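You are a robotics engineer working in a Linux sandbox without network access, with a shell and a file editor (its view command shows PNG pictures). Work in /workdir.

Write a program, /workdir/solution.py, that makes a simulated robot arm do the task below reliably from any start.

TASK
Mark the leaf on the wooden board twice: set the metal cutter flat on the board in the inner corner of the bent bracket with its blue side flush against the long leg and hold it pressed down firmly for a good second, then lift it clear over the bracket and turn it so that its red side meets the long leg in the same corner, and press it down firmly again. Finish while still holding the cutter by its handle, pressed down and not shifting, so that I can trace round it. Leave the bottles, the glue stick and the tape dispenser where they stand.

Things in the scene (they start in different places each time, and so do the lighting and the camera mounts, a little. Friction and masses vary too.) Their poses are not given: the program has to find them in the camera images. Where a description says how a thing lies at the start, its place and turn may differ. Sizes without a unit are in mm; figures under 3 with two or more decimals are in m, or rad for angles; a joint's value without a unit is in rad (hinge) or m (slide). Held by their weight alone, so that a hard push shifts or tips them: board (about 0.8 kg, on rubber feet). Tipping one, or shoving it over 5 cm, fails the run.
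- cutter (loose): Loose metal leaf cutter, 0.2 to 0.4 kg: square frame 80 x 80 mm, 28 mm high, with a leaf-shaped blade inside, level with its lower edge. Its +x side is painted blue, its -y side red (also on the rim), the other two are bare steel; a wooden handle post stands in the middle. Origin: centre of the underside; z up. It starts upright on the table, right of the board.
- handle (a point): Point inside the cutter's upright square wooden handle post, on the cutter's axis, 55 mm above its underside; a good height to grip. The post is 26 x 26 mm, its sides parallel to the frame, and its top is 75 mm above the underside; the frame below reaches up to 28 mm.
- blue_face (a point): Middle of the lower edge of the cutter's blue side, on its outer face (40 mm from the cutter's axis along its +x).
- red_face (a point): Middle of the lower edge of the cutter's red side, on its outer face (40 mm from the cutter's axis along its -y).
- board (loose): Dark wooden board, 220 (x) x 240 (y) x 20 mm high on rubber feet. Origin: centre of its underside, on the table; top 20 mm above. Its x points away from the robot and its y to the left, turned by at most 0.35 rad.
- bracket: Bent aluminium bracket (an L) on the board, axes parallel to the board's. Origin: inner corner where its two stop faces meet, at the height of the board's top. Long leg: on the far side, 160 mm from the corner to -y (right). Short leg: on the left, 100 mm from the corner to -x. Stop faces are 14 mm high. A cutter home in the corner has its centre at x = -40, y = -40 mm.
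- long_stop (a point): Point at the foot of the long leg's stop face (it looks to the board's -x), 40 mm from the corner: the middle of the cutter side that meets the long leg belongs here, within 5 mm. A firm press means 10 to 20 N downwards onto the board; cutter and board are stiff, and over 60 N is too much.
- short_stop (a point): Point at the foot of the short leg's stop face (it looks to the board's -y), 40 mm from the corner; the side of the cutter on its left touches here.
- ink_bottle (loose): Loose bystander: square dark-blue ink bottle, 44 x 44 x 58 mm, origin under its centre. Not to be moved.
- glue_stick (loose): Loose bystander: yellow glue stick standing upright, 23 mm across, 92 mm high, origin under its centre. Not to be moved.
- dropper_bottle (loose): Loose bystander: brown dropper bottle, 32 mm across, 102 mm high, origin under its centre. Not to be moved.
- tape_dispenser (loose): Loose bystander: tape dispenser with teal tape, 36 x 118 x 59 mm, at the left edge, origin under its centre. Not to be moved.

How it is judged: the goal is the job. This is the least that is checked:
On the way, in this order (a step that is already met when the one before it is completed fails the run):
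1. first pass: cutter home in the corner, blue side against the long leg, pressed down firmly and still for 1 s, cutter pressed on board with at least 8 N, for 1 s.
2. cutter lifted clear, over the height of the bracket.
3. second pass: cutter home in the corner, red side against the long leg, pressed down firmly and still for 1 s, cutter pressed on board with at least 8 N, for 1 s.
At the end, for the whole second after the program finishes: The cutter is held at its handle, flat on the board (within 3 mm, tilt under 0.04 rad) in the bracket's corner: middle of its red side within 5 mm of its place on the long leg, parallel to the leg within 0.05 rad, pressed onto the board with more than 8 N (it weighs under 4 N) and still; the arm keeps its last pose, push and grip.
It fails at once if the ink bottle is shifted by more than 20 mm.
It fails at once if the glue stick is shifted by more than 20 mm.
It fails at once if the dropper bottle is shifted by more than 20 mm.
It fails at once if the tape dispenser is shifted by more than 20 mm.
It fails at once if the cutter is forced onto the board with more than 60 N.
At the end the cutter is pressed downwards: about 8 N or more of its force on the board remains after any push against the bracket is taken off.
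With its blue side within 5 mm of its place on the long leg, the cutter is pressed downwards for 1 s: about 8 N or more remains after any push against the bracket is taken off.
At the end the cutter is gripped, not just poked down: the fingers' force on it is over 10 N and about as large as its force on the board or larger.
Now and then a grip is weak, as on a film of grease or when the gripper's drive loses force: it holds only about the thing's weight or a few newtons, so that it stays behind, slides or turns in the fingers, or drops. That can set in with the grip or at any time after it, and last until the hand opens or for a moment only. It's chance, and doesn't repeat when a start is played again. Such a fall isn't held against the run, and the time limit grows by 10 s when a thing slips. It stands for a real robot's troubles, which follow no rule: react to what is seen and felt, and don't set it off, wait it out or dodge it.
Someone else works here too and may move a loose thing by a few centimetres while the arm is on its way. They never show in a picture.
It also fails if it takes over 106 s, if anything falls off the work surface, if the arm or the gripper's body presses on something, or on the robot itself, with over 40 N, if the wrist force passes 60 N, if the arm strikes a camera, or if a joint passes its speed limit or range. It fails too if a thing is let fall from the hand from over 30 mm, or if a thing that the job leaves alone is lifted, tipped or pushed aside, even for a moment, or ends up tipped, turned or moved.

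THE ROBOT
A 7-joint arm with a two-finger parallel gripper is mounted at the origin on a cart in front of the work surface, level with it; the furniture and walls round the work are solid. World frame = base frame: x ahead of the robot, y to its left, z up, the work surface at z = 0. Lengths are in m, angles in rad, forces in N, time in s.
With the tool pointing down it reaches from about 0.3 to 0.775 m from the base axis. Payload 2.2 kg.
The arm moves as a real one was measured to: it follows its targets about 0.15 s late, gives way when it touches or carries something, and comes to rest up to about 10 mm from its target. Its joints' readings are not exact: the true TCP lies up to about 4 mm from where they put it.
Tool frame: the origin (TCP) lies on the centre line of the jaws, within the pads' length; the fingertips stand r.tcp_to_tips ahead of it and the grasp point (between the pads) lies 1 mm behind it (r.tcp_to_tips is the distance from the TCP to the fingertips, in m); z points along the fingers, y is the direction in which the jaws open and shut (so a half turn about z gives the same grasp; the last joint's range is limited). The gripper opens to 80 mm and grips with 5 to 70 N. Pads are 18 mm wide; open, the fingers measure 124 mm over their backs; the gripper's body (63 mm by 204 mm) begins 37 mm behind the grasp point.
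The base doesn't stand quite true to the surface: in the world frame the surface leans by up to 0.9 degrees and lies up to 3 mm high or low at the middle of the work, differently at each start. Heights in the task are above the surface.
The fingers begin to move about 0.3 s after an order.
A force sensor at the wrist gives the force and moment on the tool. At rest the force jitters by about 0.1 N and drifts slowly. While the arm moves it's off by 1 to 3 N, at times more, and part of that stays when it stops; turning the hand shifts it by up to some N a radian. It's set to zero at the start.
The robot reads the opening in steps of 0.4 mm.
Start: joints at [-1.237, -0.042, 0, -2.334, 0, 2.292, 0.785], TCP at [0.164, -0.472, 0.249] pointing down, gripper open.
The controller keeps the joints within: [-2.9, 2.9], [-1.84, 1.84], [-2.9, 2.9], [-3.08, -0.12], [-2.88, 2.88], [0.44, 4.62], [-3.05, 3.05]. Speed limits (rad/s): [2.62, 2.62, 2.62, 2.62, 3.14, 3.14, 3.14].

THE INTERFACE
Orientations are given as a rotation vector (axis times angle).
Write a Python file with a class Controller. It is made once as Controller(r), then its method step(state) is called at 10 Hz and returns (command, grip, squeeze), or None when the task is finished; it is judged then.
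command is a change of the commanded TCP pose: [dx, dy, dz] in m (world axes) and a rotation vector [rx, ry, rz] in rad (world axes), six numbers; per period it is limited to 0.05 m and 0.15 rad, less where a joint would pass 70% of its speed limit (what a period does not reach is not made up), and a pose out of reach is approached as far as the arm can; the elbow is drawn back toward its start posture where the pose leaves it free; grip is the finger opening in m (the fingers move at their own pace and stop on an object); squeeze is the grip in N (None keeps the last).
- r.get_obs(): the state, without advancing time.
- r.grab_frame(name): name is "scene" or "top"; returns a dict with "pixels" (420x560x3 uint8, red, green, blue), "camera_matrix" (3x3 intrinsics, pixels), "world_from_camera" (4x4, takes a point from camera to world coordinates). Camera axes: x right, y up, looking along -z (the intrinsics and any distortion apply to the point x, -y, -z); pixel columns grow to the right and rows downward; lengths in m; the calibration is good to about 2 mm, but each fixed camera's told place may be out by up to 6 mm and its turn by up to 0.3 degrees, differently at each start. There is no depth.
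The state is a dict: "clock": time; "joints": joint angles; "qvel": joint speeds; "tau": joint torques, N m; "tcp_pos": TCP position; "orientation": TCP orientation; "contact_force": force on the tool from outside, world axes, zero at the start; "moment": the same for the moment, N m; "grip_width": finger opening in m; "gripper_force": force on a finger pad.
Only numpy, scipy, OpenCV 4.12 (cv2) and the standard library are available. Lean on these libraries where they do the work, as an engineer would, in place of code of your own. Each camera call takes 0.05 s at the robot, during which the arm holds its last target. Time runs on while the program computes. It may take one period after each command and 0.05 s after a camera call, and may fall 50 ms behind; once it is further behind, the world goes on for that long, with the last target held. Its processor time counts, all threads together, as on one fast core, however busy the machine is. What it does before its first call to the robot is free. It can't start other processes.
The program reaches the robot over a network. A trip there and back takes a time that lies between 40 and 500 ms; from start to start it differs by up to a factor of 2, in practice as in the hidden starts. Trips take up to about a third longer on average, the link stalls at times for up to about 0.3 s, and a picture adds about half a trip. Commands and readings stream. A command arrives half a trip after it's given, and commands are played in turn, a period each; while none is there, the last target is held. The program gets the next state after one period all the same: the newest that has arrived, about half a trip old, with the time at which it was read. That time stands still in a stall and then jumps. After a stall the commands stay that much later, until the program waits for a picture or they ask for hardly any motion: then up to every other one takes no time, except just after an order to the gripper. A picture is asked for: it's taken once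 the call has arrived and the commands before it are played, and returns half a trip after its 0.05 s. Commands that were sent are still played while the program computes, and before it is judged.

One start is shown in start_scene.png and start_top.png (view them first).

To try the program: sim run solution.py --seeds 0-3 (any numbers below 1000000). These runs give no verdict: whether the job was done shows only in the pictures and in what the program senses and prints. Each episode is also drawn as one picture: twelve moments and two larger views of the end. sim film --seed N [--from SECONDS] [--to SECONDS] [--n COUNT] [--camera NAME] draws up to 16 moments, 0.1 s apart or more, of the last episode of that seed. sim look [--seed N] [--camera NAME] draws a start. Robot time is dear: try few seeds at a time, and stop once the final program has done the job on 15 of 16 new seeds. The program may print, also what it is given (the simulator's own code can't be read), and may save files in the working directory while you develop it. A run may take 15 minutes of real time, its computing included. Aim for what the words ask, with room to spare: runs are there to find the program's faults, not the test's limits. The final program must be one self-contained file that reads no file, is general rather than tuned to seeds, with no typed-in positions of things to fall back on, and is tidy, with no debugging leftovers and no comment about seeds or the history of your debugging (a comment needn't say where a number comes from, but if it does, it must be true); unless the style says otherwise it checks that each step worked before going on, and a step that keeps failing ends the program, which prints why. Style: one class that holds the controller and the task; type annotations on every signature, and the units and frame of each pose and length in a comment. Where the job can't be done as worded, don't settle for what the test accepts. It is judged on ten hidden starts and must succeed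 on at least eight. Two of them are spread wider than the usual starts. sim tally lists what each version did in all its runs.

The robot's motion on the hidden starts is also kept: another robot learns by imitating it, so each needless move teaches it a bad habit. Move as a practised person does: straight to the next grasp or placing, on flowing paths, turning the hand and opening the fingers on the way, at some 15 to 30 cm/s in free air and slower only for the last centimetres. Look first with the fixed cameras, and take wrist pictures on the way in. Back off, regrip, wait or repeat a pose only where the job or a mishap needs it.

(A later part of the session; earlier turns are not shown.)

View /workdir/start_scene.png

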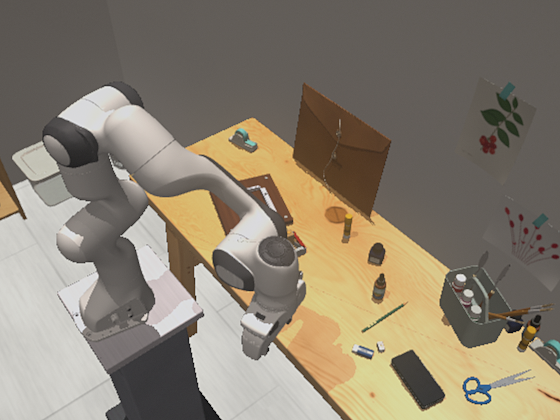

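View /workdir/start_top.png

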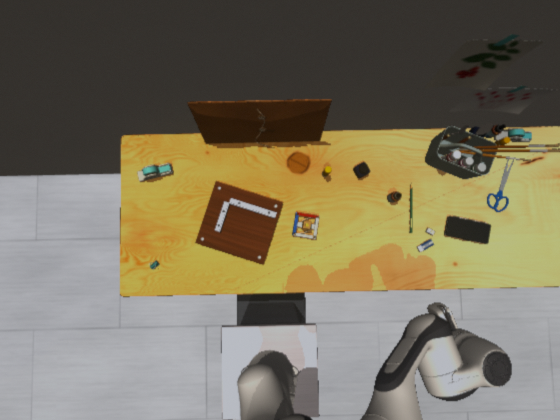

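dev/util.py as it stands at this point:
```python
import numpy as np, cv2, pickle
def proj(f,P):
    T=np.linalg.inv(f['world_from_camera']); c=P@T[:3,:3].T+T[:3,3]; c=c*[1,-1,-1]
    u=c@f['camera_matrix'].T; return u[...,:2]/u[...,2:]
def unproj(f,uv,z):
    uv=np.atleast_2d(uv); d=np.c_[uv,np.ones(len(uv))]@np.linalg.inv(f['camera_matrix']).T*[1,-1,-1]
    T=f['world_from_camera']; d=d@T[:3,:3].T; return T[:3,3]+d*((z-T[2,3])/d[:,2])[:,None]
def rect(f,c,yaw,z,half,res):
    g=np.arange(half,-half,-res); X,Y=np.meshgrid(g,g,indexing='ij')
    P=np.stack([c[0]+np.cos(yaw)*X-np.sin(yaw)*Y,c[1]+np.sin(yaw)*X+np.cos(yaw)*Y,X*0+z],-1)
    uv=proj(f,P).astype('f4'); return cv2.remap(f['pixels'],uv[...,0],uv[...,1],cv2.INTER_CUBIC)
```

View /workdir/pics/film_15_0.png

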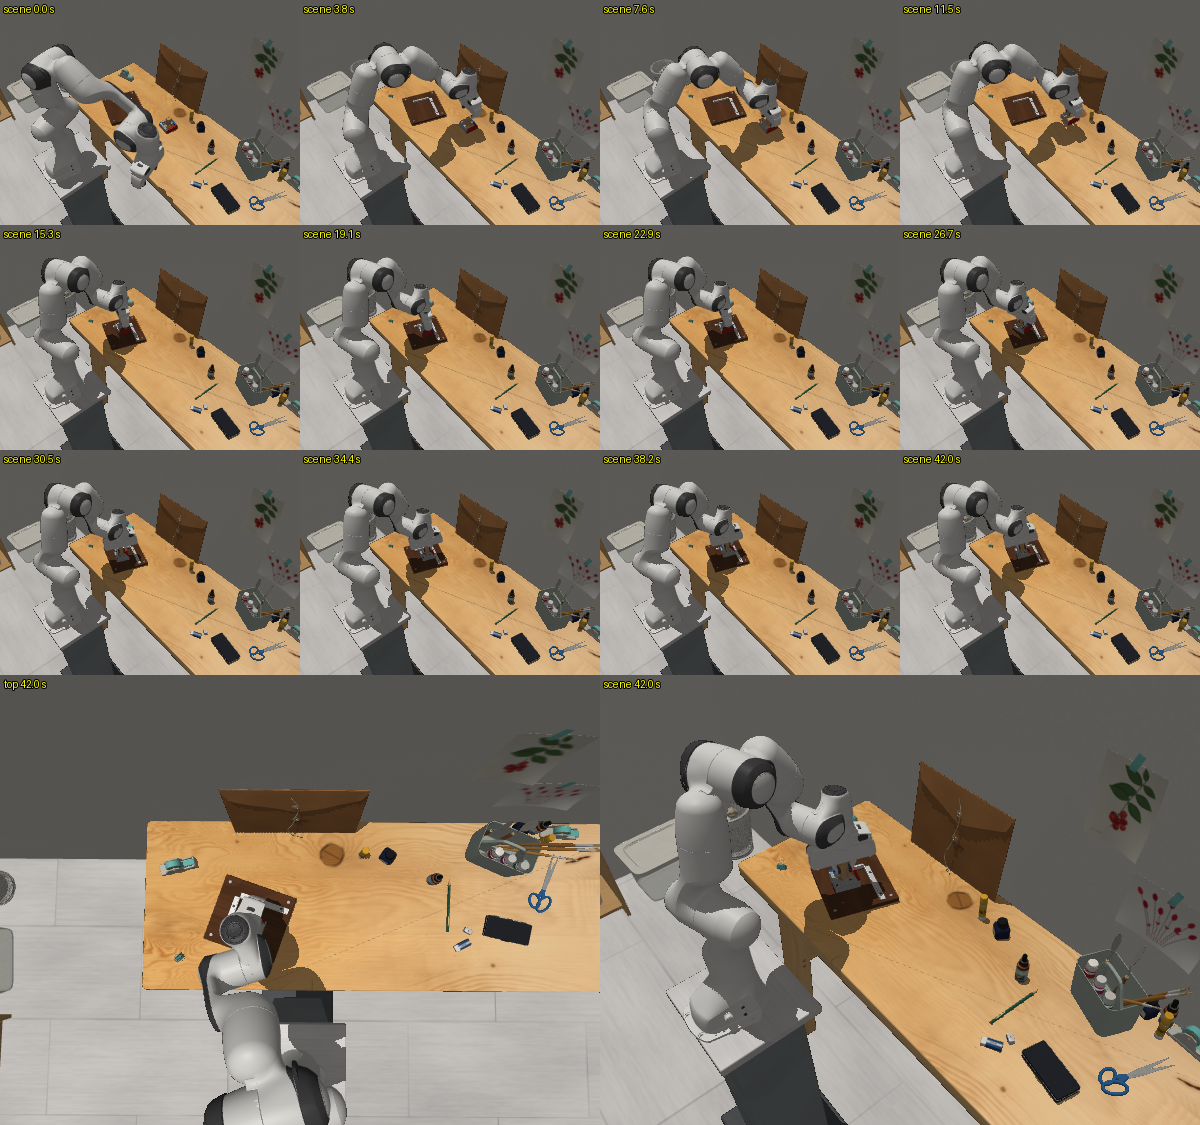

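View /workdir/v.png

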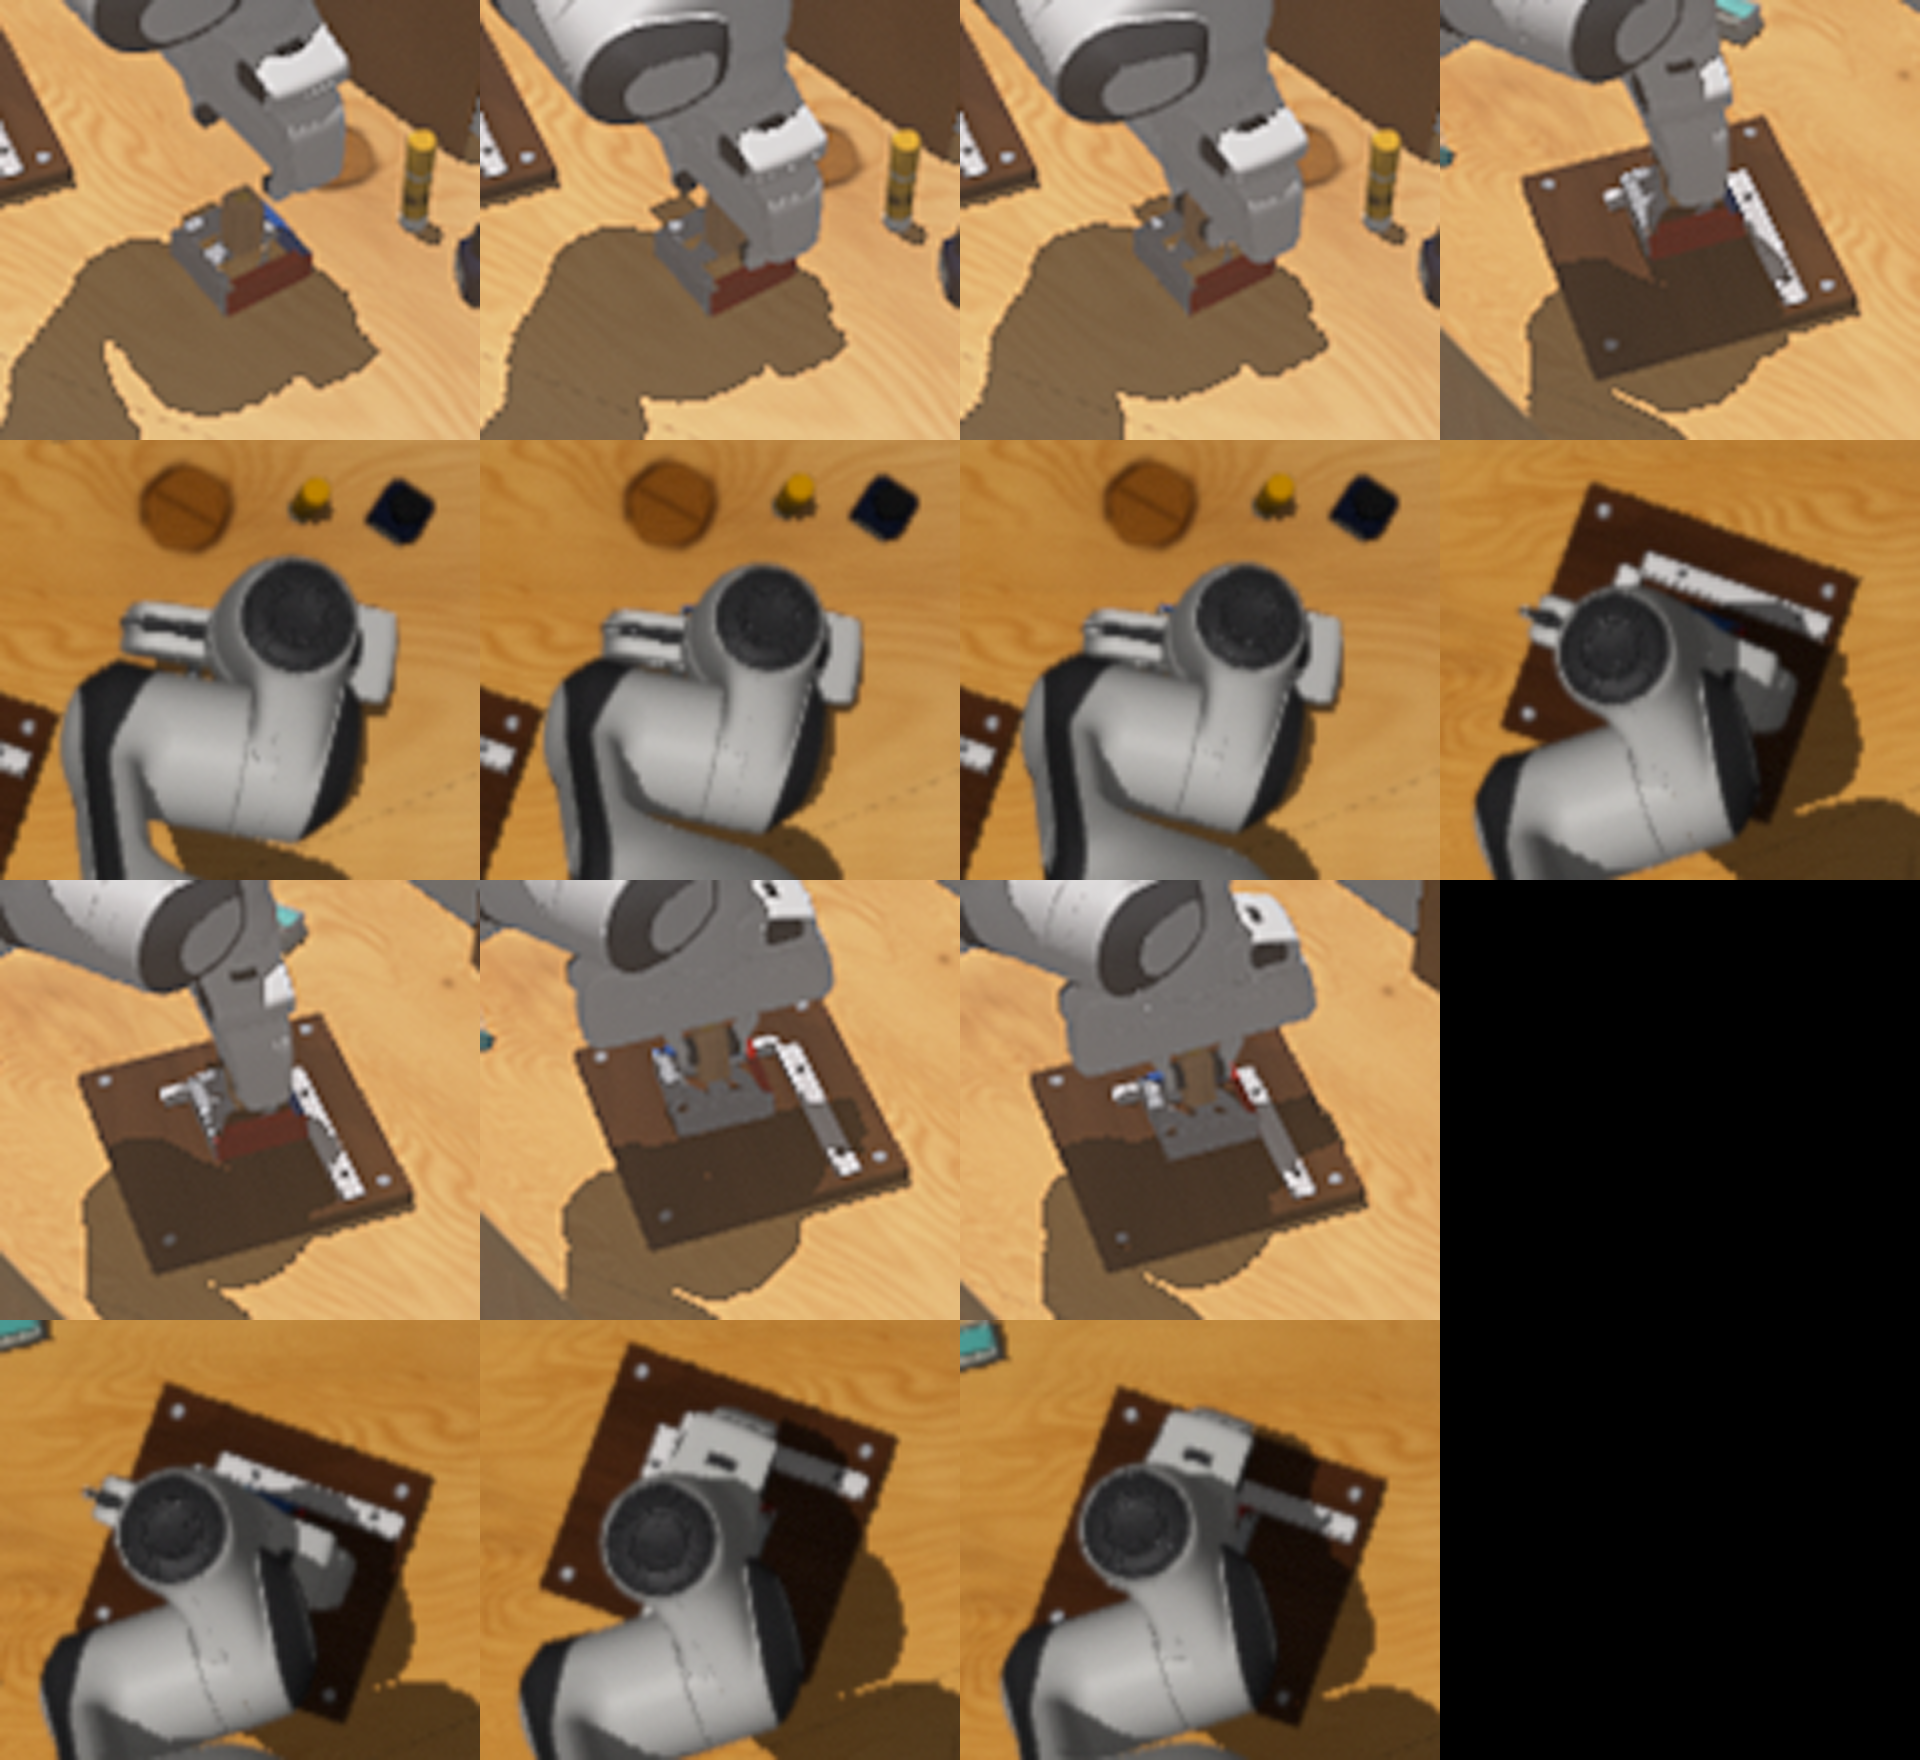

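```bash
cd /workdir; cat > solution.py <<'E'
"""Mark the leaf twice: seat the cutter in the bracket's corner blue side first, then red side.

Lengths are in m, angles in rad, forces in N and times in s. Unless a comment says otherwise,
positions and forces are in the world frame (x ahead, y left, z up, the table at z = 0).
"""
from __future__ import annotations

from collections import deque
from typing import Any, Callable, Generator, Optional, Sequence

import cv2
import numpy as np
from scipy.optimize import linprog
from scipy.spatial.transform import Rotation

# A pose is [x, y, z (m), yaw, roll, pitch (rad, about the turning Z, X, Y axes)] in the world frame.
# A thing's pose is that of its origin. The hand's is that of the TCP, pointing down at roll = pitch = 0.
Pose = np.ndarray
# A box is (low corner, high corner, colour class); the corners are in m in its thing's own frame.
Box = tuple[Sequence[float], Sequence[float], int]
# A picture with its calibration, as given by the robot, and what `look` adds to it.
View = dict[str, Any]
# A part of the task: it yields once per control period, and returns its outcome.
Steps = Generator[None, None, Any]

METAL, BLUE, RED, DARK, PLAIN = range(5)
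CUTTER: list[Box] = [
    ((-0.040, -0.032, 0.0), (-0.032, 0.040, 0.028), METAL),
    ((-0.032, 0.032, 0.0), (0.032, 0.040, 0.028), METAL),
    ((0.032, -0.032, 0.0), (0.040, 0.040, 0.028), BLUE),
    ((-0.040, -0.040, 0.0), (0.040, -0.032, 0.028), RED),
    ((-0.013, -0.013, 0.020), (0.013, 0.013, 0.075), PLAIN),
]
BOARD: list[Box] = [
    ((-0.110, -0.120, 0.004), (0.110, 0.120, 0.020), DARK),
    ((0.053, -0.110, 0.020), (0.071, 0.053, 0.023), METAL),
    ((-0.050, 0.053, 0.020), (0.053, 0.071, 0.023), METAL),
    ((0.050, -0.110, 0.021), (0.053, 0.053, 0.034), METAL),
    ((-0.050, 0.050, 0.021), (0.053, 0.053, 0.034), METAL),
    *[((x - 0.005, y - 0.005, 0.020), (x + 0.005, y + 0.005, 0.022), METAL)
      for x in (-0.09, 0.09) for y in (-0.1, 0.1)],
]
# The gripper's body and fingers, in the frame of the hand's pose (z up from the TCP).
HAND_BODY: Box = ((-0.034, -0.105, 0.035), (0.034, 0.105, 0.125), PLAIN)
FINGER_DEPTH = 0.022  # m, from a pad to the back of its finger
# The arm's links (modified Denavit-Hartenberg): length (m), offset (m), twist (rad).
LINKS = [(0.0, 0.333, 0.0), (0.0, 0.0, -np.pi / 2), (0.0, 0.316, np.pi / 2), (0.0825, 0.0, np.pi / 2),
         (-0.0825, 0.384, -np.pi / 2), (0.0, 0.0, np.pi / 2), (0.088, 0.107, np.pi / 2)]

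HOME = np.array([0.010, 0.010, 0.020])  # m, board frame: origin of a cutter that is home in the corner
TABLE_MIDDLE = np.array([0.52, 0.0])  # m, world x, y: middle of the part of the table that is searched
TABLE_REACH = np.array([0.24, 0.46])  # m, how far that part extends each way in x and y
POST_WIDTH = 0.026  # m
GRIP_HEIGHT = 0.056  # m, TCP above the cutter's underside
PERIOD = 0.1  # s


class Controller:
    """Finds the cutter and the board with the fixed cameras, and seats and presses by feel."""

    # ------------------------------------------------------------------ geometry

    @staticmethod
    def pose(position: Sequence[float], yaw: float = 0.0) -> Pose:
        """The level pose at a world position (m) and yaw (rad)."""
        return np.array([*position, yaw, 0.0, 0.0])

    @staticmethod
    def rotation(pose: Pose) -> Rotation:
        """The turn from a pose's own axes to the world's."""
        return Rotation.from_euler("ZXY", pose[3:])

    @staticmethod
    def wrap(angle: float, period: float = 2 * np.pi) -> float:
        """The equivalent angle (rad) nearest to zero."""
        return (angle + period / 2) % period - period / 2

    def to_world(self, pose: Pose, points: np.ndarray) -> np.ndarray:
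        """Points (m) from a pose's own frame to the world frame."""
        return np.asarray(points) @ self.rotation(pose).as_matrix().T + pose[:3]

    def to_local(self, pose: Pose, points: np.ndarray) -> np.ndarray:
        """Points (m) from the world frame to a pose's own frame."""
        return (points - pose[:3]) @ self.rotation(pose).as_matrix()

    @staticmethod
    def project(view: View, points: np.ndarray) -> np.ndarray:
        """The pixels (column, row) at which world points (m) appear."""
        camera = view["world_from_camera"]
        rays = ((points - camera[:3, 3]) @ camera[:3, :3] * [1, -1, -1]) @ view["camera_matrix"].T
        return rays[..., :2] / rays[..., 2:]

    @staticmethod
    def unproject(view: View, pixels: np.ndarray, height: float) -> np.ndarray:
        """The world points (m) at a world height (m) that appear at pixels (column, row)."""
        camera = view["world_from_camera"]
        rays = np.insert(np.asarray(pixels, float), 2, 1.0, axis=-1) @ np.linalg.inv(view["camera_matrix"]).T
        rays = rays * [1, -1, -1] @ camera[:3, :3].T
        return camera[:3, 3] + rays * (height - camera[2, 3]) / rays[..., 2:]

    # ------------------------------------------------------------------ seeing

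    @staticmethod
    def colour_classes(pixels: np.ndarray) -> np.ndarray:
        """Per pixel, from -1 to 1, how much it looks like bare metal, blue, red and the dark board."""
        red, green, blue = cv2.split(pixels.astype(np.float32) + 3)
        coolness = blue / np.maximum(red, green)
        table_level = np.percentile(green[::4, ::4][(coolness < 0.65)[::4, ::4]], 70)
        neutral = (coolness - 0.74) / 0.12
        bluish = (coolness - 1.12) / 0.12
        reddish = ((red - green - 2 * np.abs(green - blue)) / red - 0.22) / 0.15
        dark = (0.42 - green / table_level) / 0.1
        classes = [np.minimum(neutral, 2 - bluish), np.maximum(bluish, np.minimum(neutral, 0.0)),
                   reddish, np.minimum(dark, -neutral)]
        return np.clip(cv2.merge(classes), -1, 1)

    def outlines(self, view: View, boxes: list[Box], pose: Pose) -> list[tuple[np.ndarray, int]]:
        """Each box's outline (pixels) and colour class for a thing at a world pose, hindmost first."""
        bounds = np.array([box[:2] for box in boxes])
        upper = np.indices((2, 2, 2)).reshape(3, 8).T
        corners = self.to_world(pose, np.where(upper, bounds[:, 1:], bounds[:, :1]))
        distance = np.linalg.norm(corners.mean(axis=1) - view["world_from_camera"][:3, 3], axis=1)
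        pixels = self.project(view, corners).astype(np.float32)
        return [(cv2.convexHull(pixels[i])[:, 0], boxes[i][2]) for i in np.lexsort((-distance, bounds[:, 0, 2]))]

    def unhidden(self, view: View, boxes: list[Box], pose: Pose) -> np.ndarray:
        """An image that is 0 where a thing at a world pose hides the scene, and 1 elsewhere."""
        clear = np.ones(view["pixels"].shape[:2], np.uint8)
        for outline, _ in self.outlines(view, boxes, pose):
            cv2.fillConvexPoly(clear, np.round(outline).astype(np.int32), 0)
        return clear

    def past_robot(self, view: View, state: dict[str, Any]) -> np.ndarray:
        """An image that is 0 where the robot hides the scene, and 1 elsewhere."""
        inner = state["grip_width"] / 2  # m, from the TCP to a pad
        fingers = [((-0.011, y, -0.008), (0.011, y + FINGER_DEPTH, 0.04), PLAIN)
                   for y in (inner, -inner - FINGER_DEPTH)]
        clear = self.unhidden(view, [HAND_BODY, *fingers], view["hand"])
        joints, turn = [np.zeros(3)], Rotation.identity()  # m, world frame
        for (length, offset, twist), angle in zip(LINKS, state["joints"]):
            start = joints[-1] + turn.apply([length, 0, 0])
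            turn = turn * Rotation.from_euler("XZ", [twist, angle])
            joints += [start, start + turn.apply([0, 0, offset])]
        pixels = np.round(self.project(view, np.array(joints))).astype(int)
        depth = np.linalg.norm(joints - view["world_from_camera"][:3, 3], axis=1)
        for i in range(1, len(joints)):
            radius = 0.095 if i < len(joints) - 1 else 0.055  # m, the last link is the slim flange
            cv2.line(clear, pixels[i - 1], pixels[i], 0, int(2 * radius * view["camera_matrix"][0, 0] / depth[i]))
        return clear

    def template(self, view: View, boxes: list[Box], pose: Pose) -> tuple[np.ndarray, np.ndarray]:
        """A thing at a world pose drawn in colour classes, and the pixel of the drawing's first corner."""
        outlines = self.outlines(view, boxes, pose)
        points = np.concatenate([outline for outline, _ in outlines])
        corner = np.floor(points.min(axis=0)).astype(int) - 1
        width, height = np.ceil(points.max(axis=0)).astype(int) + 2 - corner
        fine = 4  # samples per pixel, each way
        drawing = np.zeros((height * fine, width * fine, 4), np.uint8)
        for outline, colour in outlines:
            vertices = np.round(((outline - corner + 0.5) * fine - 0.5) * 16).astype(np.int32)
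            weight = 80 if colour == DARK else 240  # shadows blur the board's edge, so it counts less
            cv2.fillConvexPoly(drawing, vertices, [weight * (colour == c) for c in range(4)], shift=4)
        return cv2.resize(drawing, (width, height), interpolation=cv2.INTER_AREA).astype(np.float32), corner

    @staticmethod
    def crop(image: np.ndarray, corner: np.ndarray, size: np.ndarray) -> np.ndarray:
        """The part of an image with a first corner and size (column, row), zero outside the image."""
        return cv2.warpAffine(image, np.c_[np.eye(2), -corner], tuple(map(int, size)), flags=cv2.INTER_NEAREST)

    @staticmethod
    def peak(values: np.ndarray) -> float:
        """The fractional index of the highest point of a sampled curve."""
        i = int(np.argmax(values))
        if i in (0, len(values) - 1):
            return float(i)
        before, top, after = values[i - 1:i + 2]
        return i + 0.5 * (after - before) / max(2 * top - before - after, 1e-6)

    def match(self, view: View, classes: np.ndarray, boxes: list[Box], pose: Pose,
              reach: np.ndarray) -> tuple[float, Pose]:
        """The best score and world pose of a thing slid level by up to `reach` (pixels) in the picture."""
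        template, corner = self.template(view, boxes, pose)
        window = self.crop(classes, corner - reach, template.shape[1::-1] + 2 * reach)
        scores = cv2.matchTemplate(window, template, cv2.TM_CCORR)
        _, score, _, (column, row) = cv2.minMaxLoc(scores)
        shift = [self.peak(scores[row]), self.peak(scores[:, column])] - reach
        middle = pose[:3] + [0, 0, 0.02]
        slid = self.unproject(view, self.project(view, middle) + shift, middle[2]) - middle
        return score, pose + self.pose(slid)

    def locate(self, view: View, boxes: list[Box], guess: Pose, reach: float | np.ndarray, turn: float,
               clear: Optional[np.ndarray] = None) -> Optional[Pose]:
        """A thing's world pose within `reach` (m, in x and y) and `turn` (rad) of a guess, if it is seen."""
        clear = view["clear"] if clear is None else view["clear"] * clear
        classes = view["classes"] * clear[..., None]
        extremes = guess[:3] + np.array([[1, 1, 0], [1, -1, 0]]) * np.r_[reach * np.ones(2), 0]
        window = np.abs(self.project(view, extremes) - self.project(view, guess[:3])).max(axis=0).astype(int) + 1
        stride = 0.13 if boxes is BOARD else 0.26  # rad
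        yaws = np.linspace(-turn, turn, 2 * int(np.ceil(turn / stride)) + 1)
        fits = [self.match(view, classes, boxes, guess + self.pose([0, 0, 0], yaw), window) for yaw in yaws]
        pose = max(fits, key=lambda fit: fit[0])[1]
        for step in (stride / 2, stride / 6):
            yaws = step * np.arange(-2, 3) if turn else np.zeros(1)
            near = np.array([5, 5])
            scores = [self.match(view, classes, boxes, pose + self.pose([0, 0, 0], yaw), near)[0] for yaw in yaws]
            yaw = np.interp(self.peak(np.array(scores)), np.arange(len(yaws)), yaws)
            score, pose = self.match(view, classes, boxes, pose + self.pose([0, 0, 0], yaw), near)
        template, corner = self.template(view, boxes, pose)
        seen = float((template.sum(axis=2) * self.crop(clear, corner, template.shape[1::-1])).sum())
        self.q = (round(seen / template.sum(), 2), round(score / max(seen, 1), 2))
        return pose if seen > 0.25 * template.sum() and score > 0.3 * seen else None

    def hand_pose(self, state: dict[str, Any]) -> Pose:
        """The hand's measured world pose, with the yaw on the same turn as the commanded one."""
        turn = Rotation.from_rotvec(state["orientation"]) * Rotation.from_euler("X", np.pi)
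        pose = np.r_[state["tcp_pos"], turn.as_euler("ZXY")]
        pose[3] = self.target[3] + self.wrap(pose[3] - self.target[3])
        return pose

    def look(self, camera: str) -> View:
        """Take a picture, and add the hand's pose, the colour classes and where the view is clear."""
        view = dict(self.robot.grab_frame(camera))
        self.state = self.robot.get_obs()
        view["hand"] = self.hand_pose(self.state)
        view["classes"] = self.colour_classes(view["pixels"])
        view["clear"] = self.past_robot(view, self.state)
        return view
E
cat > dev/vt.py <<'E'
import sys,time,glob; sys.path.insert(0,'.')
from util import *
import solution as S
cv2.setNumThreads(1)
np.set_printoptions(precision=1,suppress=True,linewidth=200,floatmode='fixed')
log,pics=pickle.load(open(glob.glob('data/probe_*')[0],'rb'))
class R:
    def grab_frame(s,n): return s.d[n]
    def get_obs(s): return s.st
c=S.Controller.__new__(S.Controller); c.robot=r=R(); c.target=np.zeros(6)
def draw(v,items,ctr,h=60,k=4):
    im=v['pixels'].copy(); im[v['clear']==0]//=2
    u0=(c.project(v,np.array(ctr))-h).astype(int); im=cv2.resize(c.crop(im,u0,(2*h,2*h)),None,fx=k,fy=k,interpolation=cv2.INTER_CUBIC)
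    for b,p in items:
        if p is not None:
            for o,_ in c.outlines(v,b,p): cv2.polylines(im,[np.round((o-u0+.5)*k-.5).astype('i4')],True,(0,255,0),1)
    return im[...,::-1]
def f(p): return None if p is None else p[:4]*1e3
if __name__=='__main__':
  out=[]
  for s in range(12):
    r.d=pickle.load(open(f'data/start{s}.pkl','rb')); r.st=pics[0][2]
    t=time.time(); v=c.look('top'); g=c.pose([*S.TABLE_MIDDLE,0]); t1=time.time()
    b=c.locate(v,S.BOARD,g,S.TABLE_REACH,.5); qb=c.q; t2=time.time()
    k=c.locate(v,S.CUTTER,g,S.TABLE_REACH,np.pi); qk=c.q; t3=time.time()
    print(s,f(b),qb,f(k),qk,'%.2f %.2f %.2f'%(t1-t,t2-t1,t3-t2))
    out.append(draw(v,[(S.CUTTER,k)],k[:3],20,8))
    v=c.look('scene'); b2=c.locate(v,S.BOARD,b,.05,.2); qb=c.q; k2=c.locate(v,S.CUTTER,k,.05,.5); qk=c.q
    print('      scene',None if b2 is None else f(b2-b),qb,None if k2 is None else f(k2-k),qk)
    out.append(draw(v,[(S.CUTTER,k2),(S.BOARD,b2)],(k[:3]+b[:3])/2,80,2))
    if s==0: b0,k0=b,k
  cv2.imwrite('v.png',np.vstack([np.hstack(out[i:i+6]) for i in range(0,24,6)]))
  out=[]
  for i,(tag,r.d,r.st) in enumerate(pics[1:]):
    t=time.time();v=c.look('scene'); h=v['hand']
    g=k0.copy()
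    if i>=3: g=h-[0,0,.0587,0,0,.018]
    if i>=5: g[3]=h[3]
    k=c.locate(v,S.CUTTER,g,.05 if i<3 else .025,.5*(i<3)); qk=c.q
    b=c.locate(v,S.BOARD,b0,.05,.2,c.unhidden(v,S.CUTTER,k if k is not None else g)); qb=c.q
    print(tag,f(h),f(k),qk,f(b),qb,(c.to_local(b,k[:3])-S.HOME)*1e3 if k is not None else 0,time.time()-t)
    out.append(draw(v,[(S.CUTTER,k),(S.BOARD,b)],g[:3]))
  out.append(out[0]*0)
  cv2.imwrite('v2.png',np.vstack([np.hstack(out[i:i+4]) for i in range(0,8,4)]))
E
python3 dev/vt.py
```

View /workdir/v.png

View /workdir/v2.png

```text
0 [ 461.2  146.1    0.0 -343.8] (np.float32(1.0), 0.91) [ 567.5 -156.3    0.0 -154.2] (np.float32(1.0), 0.57) 0.28 0.87 2.32
      scene None (np.float32(0.28), 0.2) None (np.float32(0.51), 0.14)
1 [558.9 253.0   0.0 312.6] (np.float32(1.0), 0.88) [ 371.3 -222.2    0.0 1506.7] (np.float32(1.0), 0.45) 0.83 0.89 2.12
      scene [ 6.8 -2.8  0.0 -4.1] (np.float32(0.79), 0.78) None (np.float32(0.0), 0.0)
2 [ 607.4  129.8    0.0 -286.7] (np.float32(1.0), 0.9) [ 435.1 -130.1    0.0  357.7] (np.float32(1.0), 0.66) 0.01 0.73 2.02
      scene [-4.9 10.8  0.0 -3.7] (np.float32(0.83), 0.76) None (np.float32(0.0), 0.0)
3 [544.0 187.2   0.0  59.5] (np.float32(1.0), 0.88) [  491.2  -294.0     0.0 -3259.3] (np.float32(1.0), 0.52) 0.01 0.75 2.03
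      scene [-2.1  1.8  0.0 -0.5] (np.float32(0.52), 0.59) [-4.1  5.2 -0.0 -4.3] (np.float32(0.52), 0.83)
4 [ 595.3  217.3    0.0 -299.5] (np.float32(1.0), 0.87) [ 459.9 -330.7    0.0 -648.7] (np.float32(1.0), 0.57) 0.01 0.88 2.46
      scene None (np.float32(0.9), 0.26) None (np.float32(0.61), 0.28)
5 [ 540.2   63.3    0.0 -152.9] (np.float32(1.0), 0.88) [  484.5  -383.2     0.0 -1027.2] (np.float32(1.0), 0.52) 0.02 0.83 2.34
      scene [-1.4 -0.6  0.0  2.0] (np.float32(0.61), 0.58) [-1.6 -1.9  0.0  8.6] (np.float32(1.0), 0.64)
6 [518.2 189.0   0.0 -85.5] (np.float32(1.0), 0.83) [  535.9  -217.4     0.0 -1452.6] (np.float32(1.0), 0.5) 0.02 0.85 2.11
      scene [ 5.2 11.2  0.0 -1.4] (np.float32(0.66), 0.32) [  3.0  12.6   0.0 -44.5] (np.float32(0.61), 0.63)
7 [ 428.0   68.0    0.0 -190.6] (np.float32(1.0), 0.88) [ 472.1 -206.8    0.0 -941.2] (np.float32(1.0), 0.56) 0.03 0.95 2.05
      scene None (np.float32(0.02), 0.14) None (np.float32(0.0), 0.0)
8 [455.7  59.4   0.0 199.4] (np.float32(1.0), 0.89) [ 562.3 -278.5    0.0  420.6] (np.float32(1.0), 0.49) 0.04 0.74 1.84
      scene [  5.8   0.1   0.0 -21.7] (np.float32(0.29), 0.31) [10.5  4.7  0.0 43.5] (np.float32(1.0), 0.52)
9 [538.4 124.7   0.0 190.0] (np.float32(1.0), 0.89) [ 548.3 -203.5    0.0 2679.2] (np.float32(1.0), 0.64) 0.05 0.64 1.74
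      scene [-6.6  8.2  0.0  2.2] (np.float32(0.59), 0.69) [-6.7  7.6 -0.0 54.9] (np.float32(0.49), 0.72)
10 [ 510.1    5.5    0.0 -248.4] (np.float32(1.0), 0.88) [ 432.0 -202.3    0.0 1405.6] (np.float32(1.0), 0.53) 0.04 0.69 2.03
      scene [8.6 6.3 0.0 1.3] (np.float32(0.51), 0.33) None (np.float32(0.0), 0.0)
11 [ 446.5    8.5    0.0 -329.7] (np.float32(1.0), 0.91) [  528.3  -289.9     0.0 -1022.9] (np.float32(1.0), 0.49) 0.05 0.77 2.00
      scene None (np.float32(0.12), 0.1) [-4.3  0.6 -0.0 -9.6] (np.float32(0.62), 0.73)
hover [ 562.8 -156.0  129.7 -139.8] None (np.float32(1.0), 0.17) [ 461.6  154.2    0.0 -348.4] (np.float32(0.95), 0.41) 0 0.458850622177124
down [ 559.7 -154.9   59.0 -139.4] [ 567.3 -150.6    0.0  -78.7] (np.float32(0.62), 0.41) [ 461.6  154.1    0.0 -346.9] (np.float32(0.85), 0.44) [ 192.9 -260.6  -20.0] 0.4483780860900879
close [ 560.1 -155.1   58.8 -139.5] [ 568.0 -148.4    0.0  -61.5] (np.float32(0.62), 0.4) [ 461.6  154.1    0.0 -346.8] (np.float32(0.85), 0.44) [ 192.8 -258.3  -20.0] 0.4785168170928955
carry [ 450.6  137.7  107.7 -332.8] None (np.float32(0.56), 0.22) [ 460.7  153.5    0.0 -346.1] (np.float32(0.7), 0.67) 0 0.36500024795532227
press [ 483.1  156.2   81.3 -331.2] None (np.float32(0.55), 0.21) [ 477.5  158.6    0.0 -341.5] (np.float32(0.68), 0.67) 0 0.3831920623779297
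carry [ 452.8  140.0  108.8 1209.9] [ 458.2  157.7   50.1 1209.9] (np.float32(0.69), 0.71) [ 477.9  158.2    0.0 -348.2] (np.float32(0.7), 0.72) [-28.3 -17.1  30.1] 0.3444075584411621
press [ 500.4  151.6   81.3 1242.4] [ 506.1  168.1   22.6 1242.4] (np.float32(0.72), 0.68) [ 491.8  160.6    0.0 -344.7] (np.float32(0.68), 0.74) [0.9 2.0 2.6] 0.39089107513427734
```

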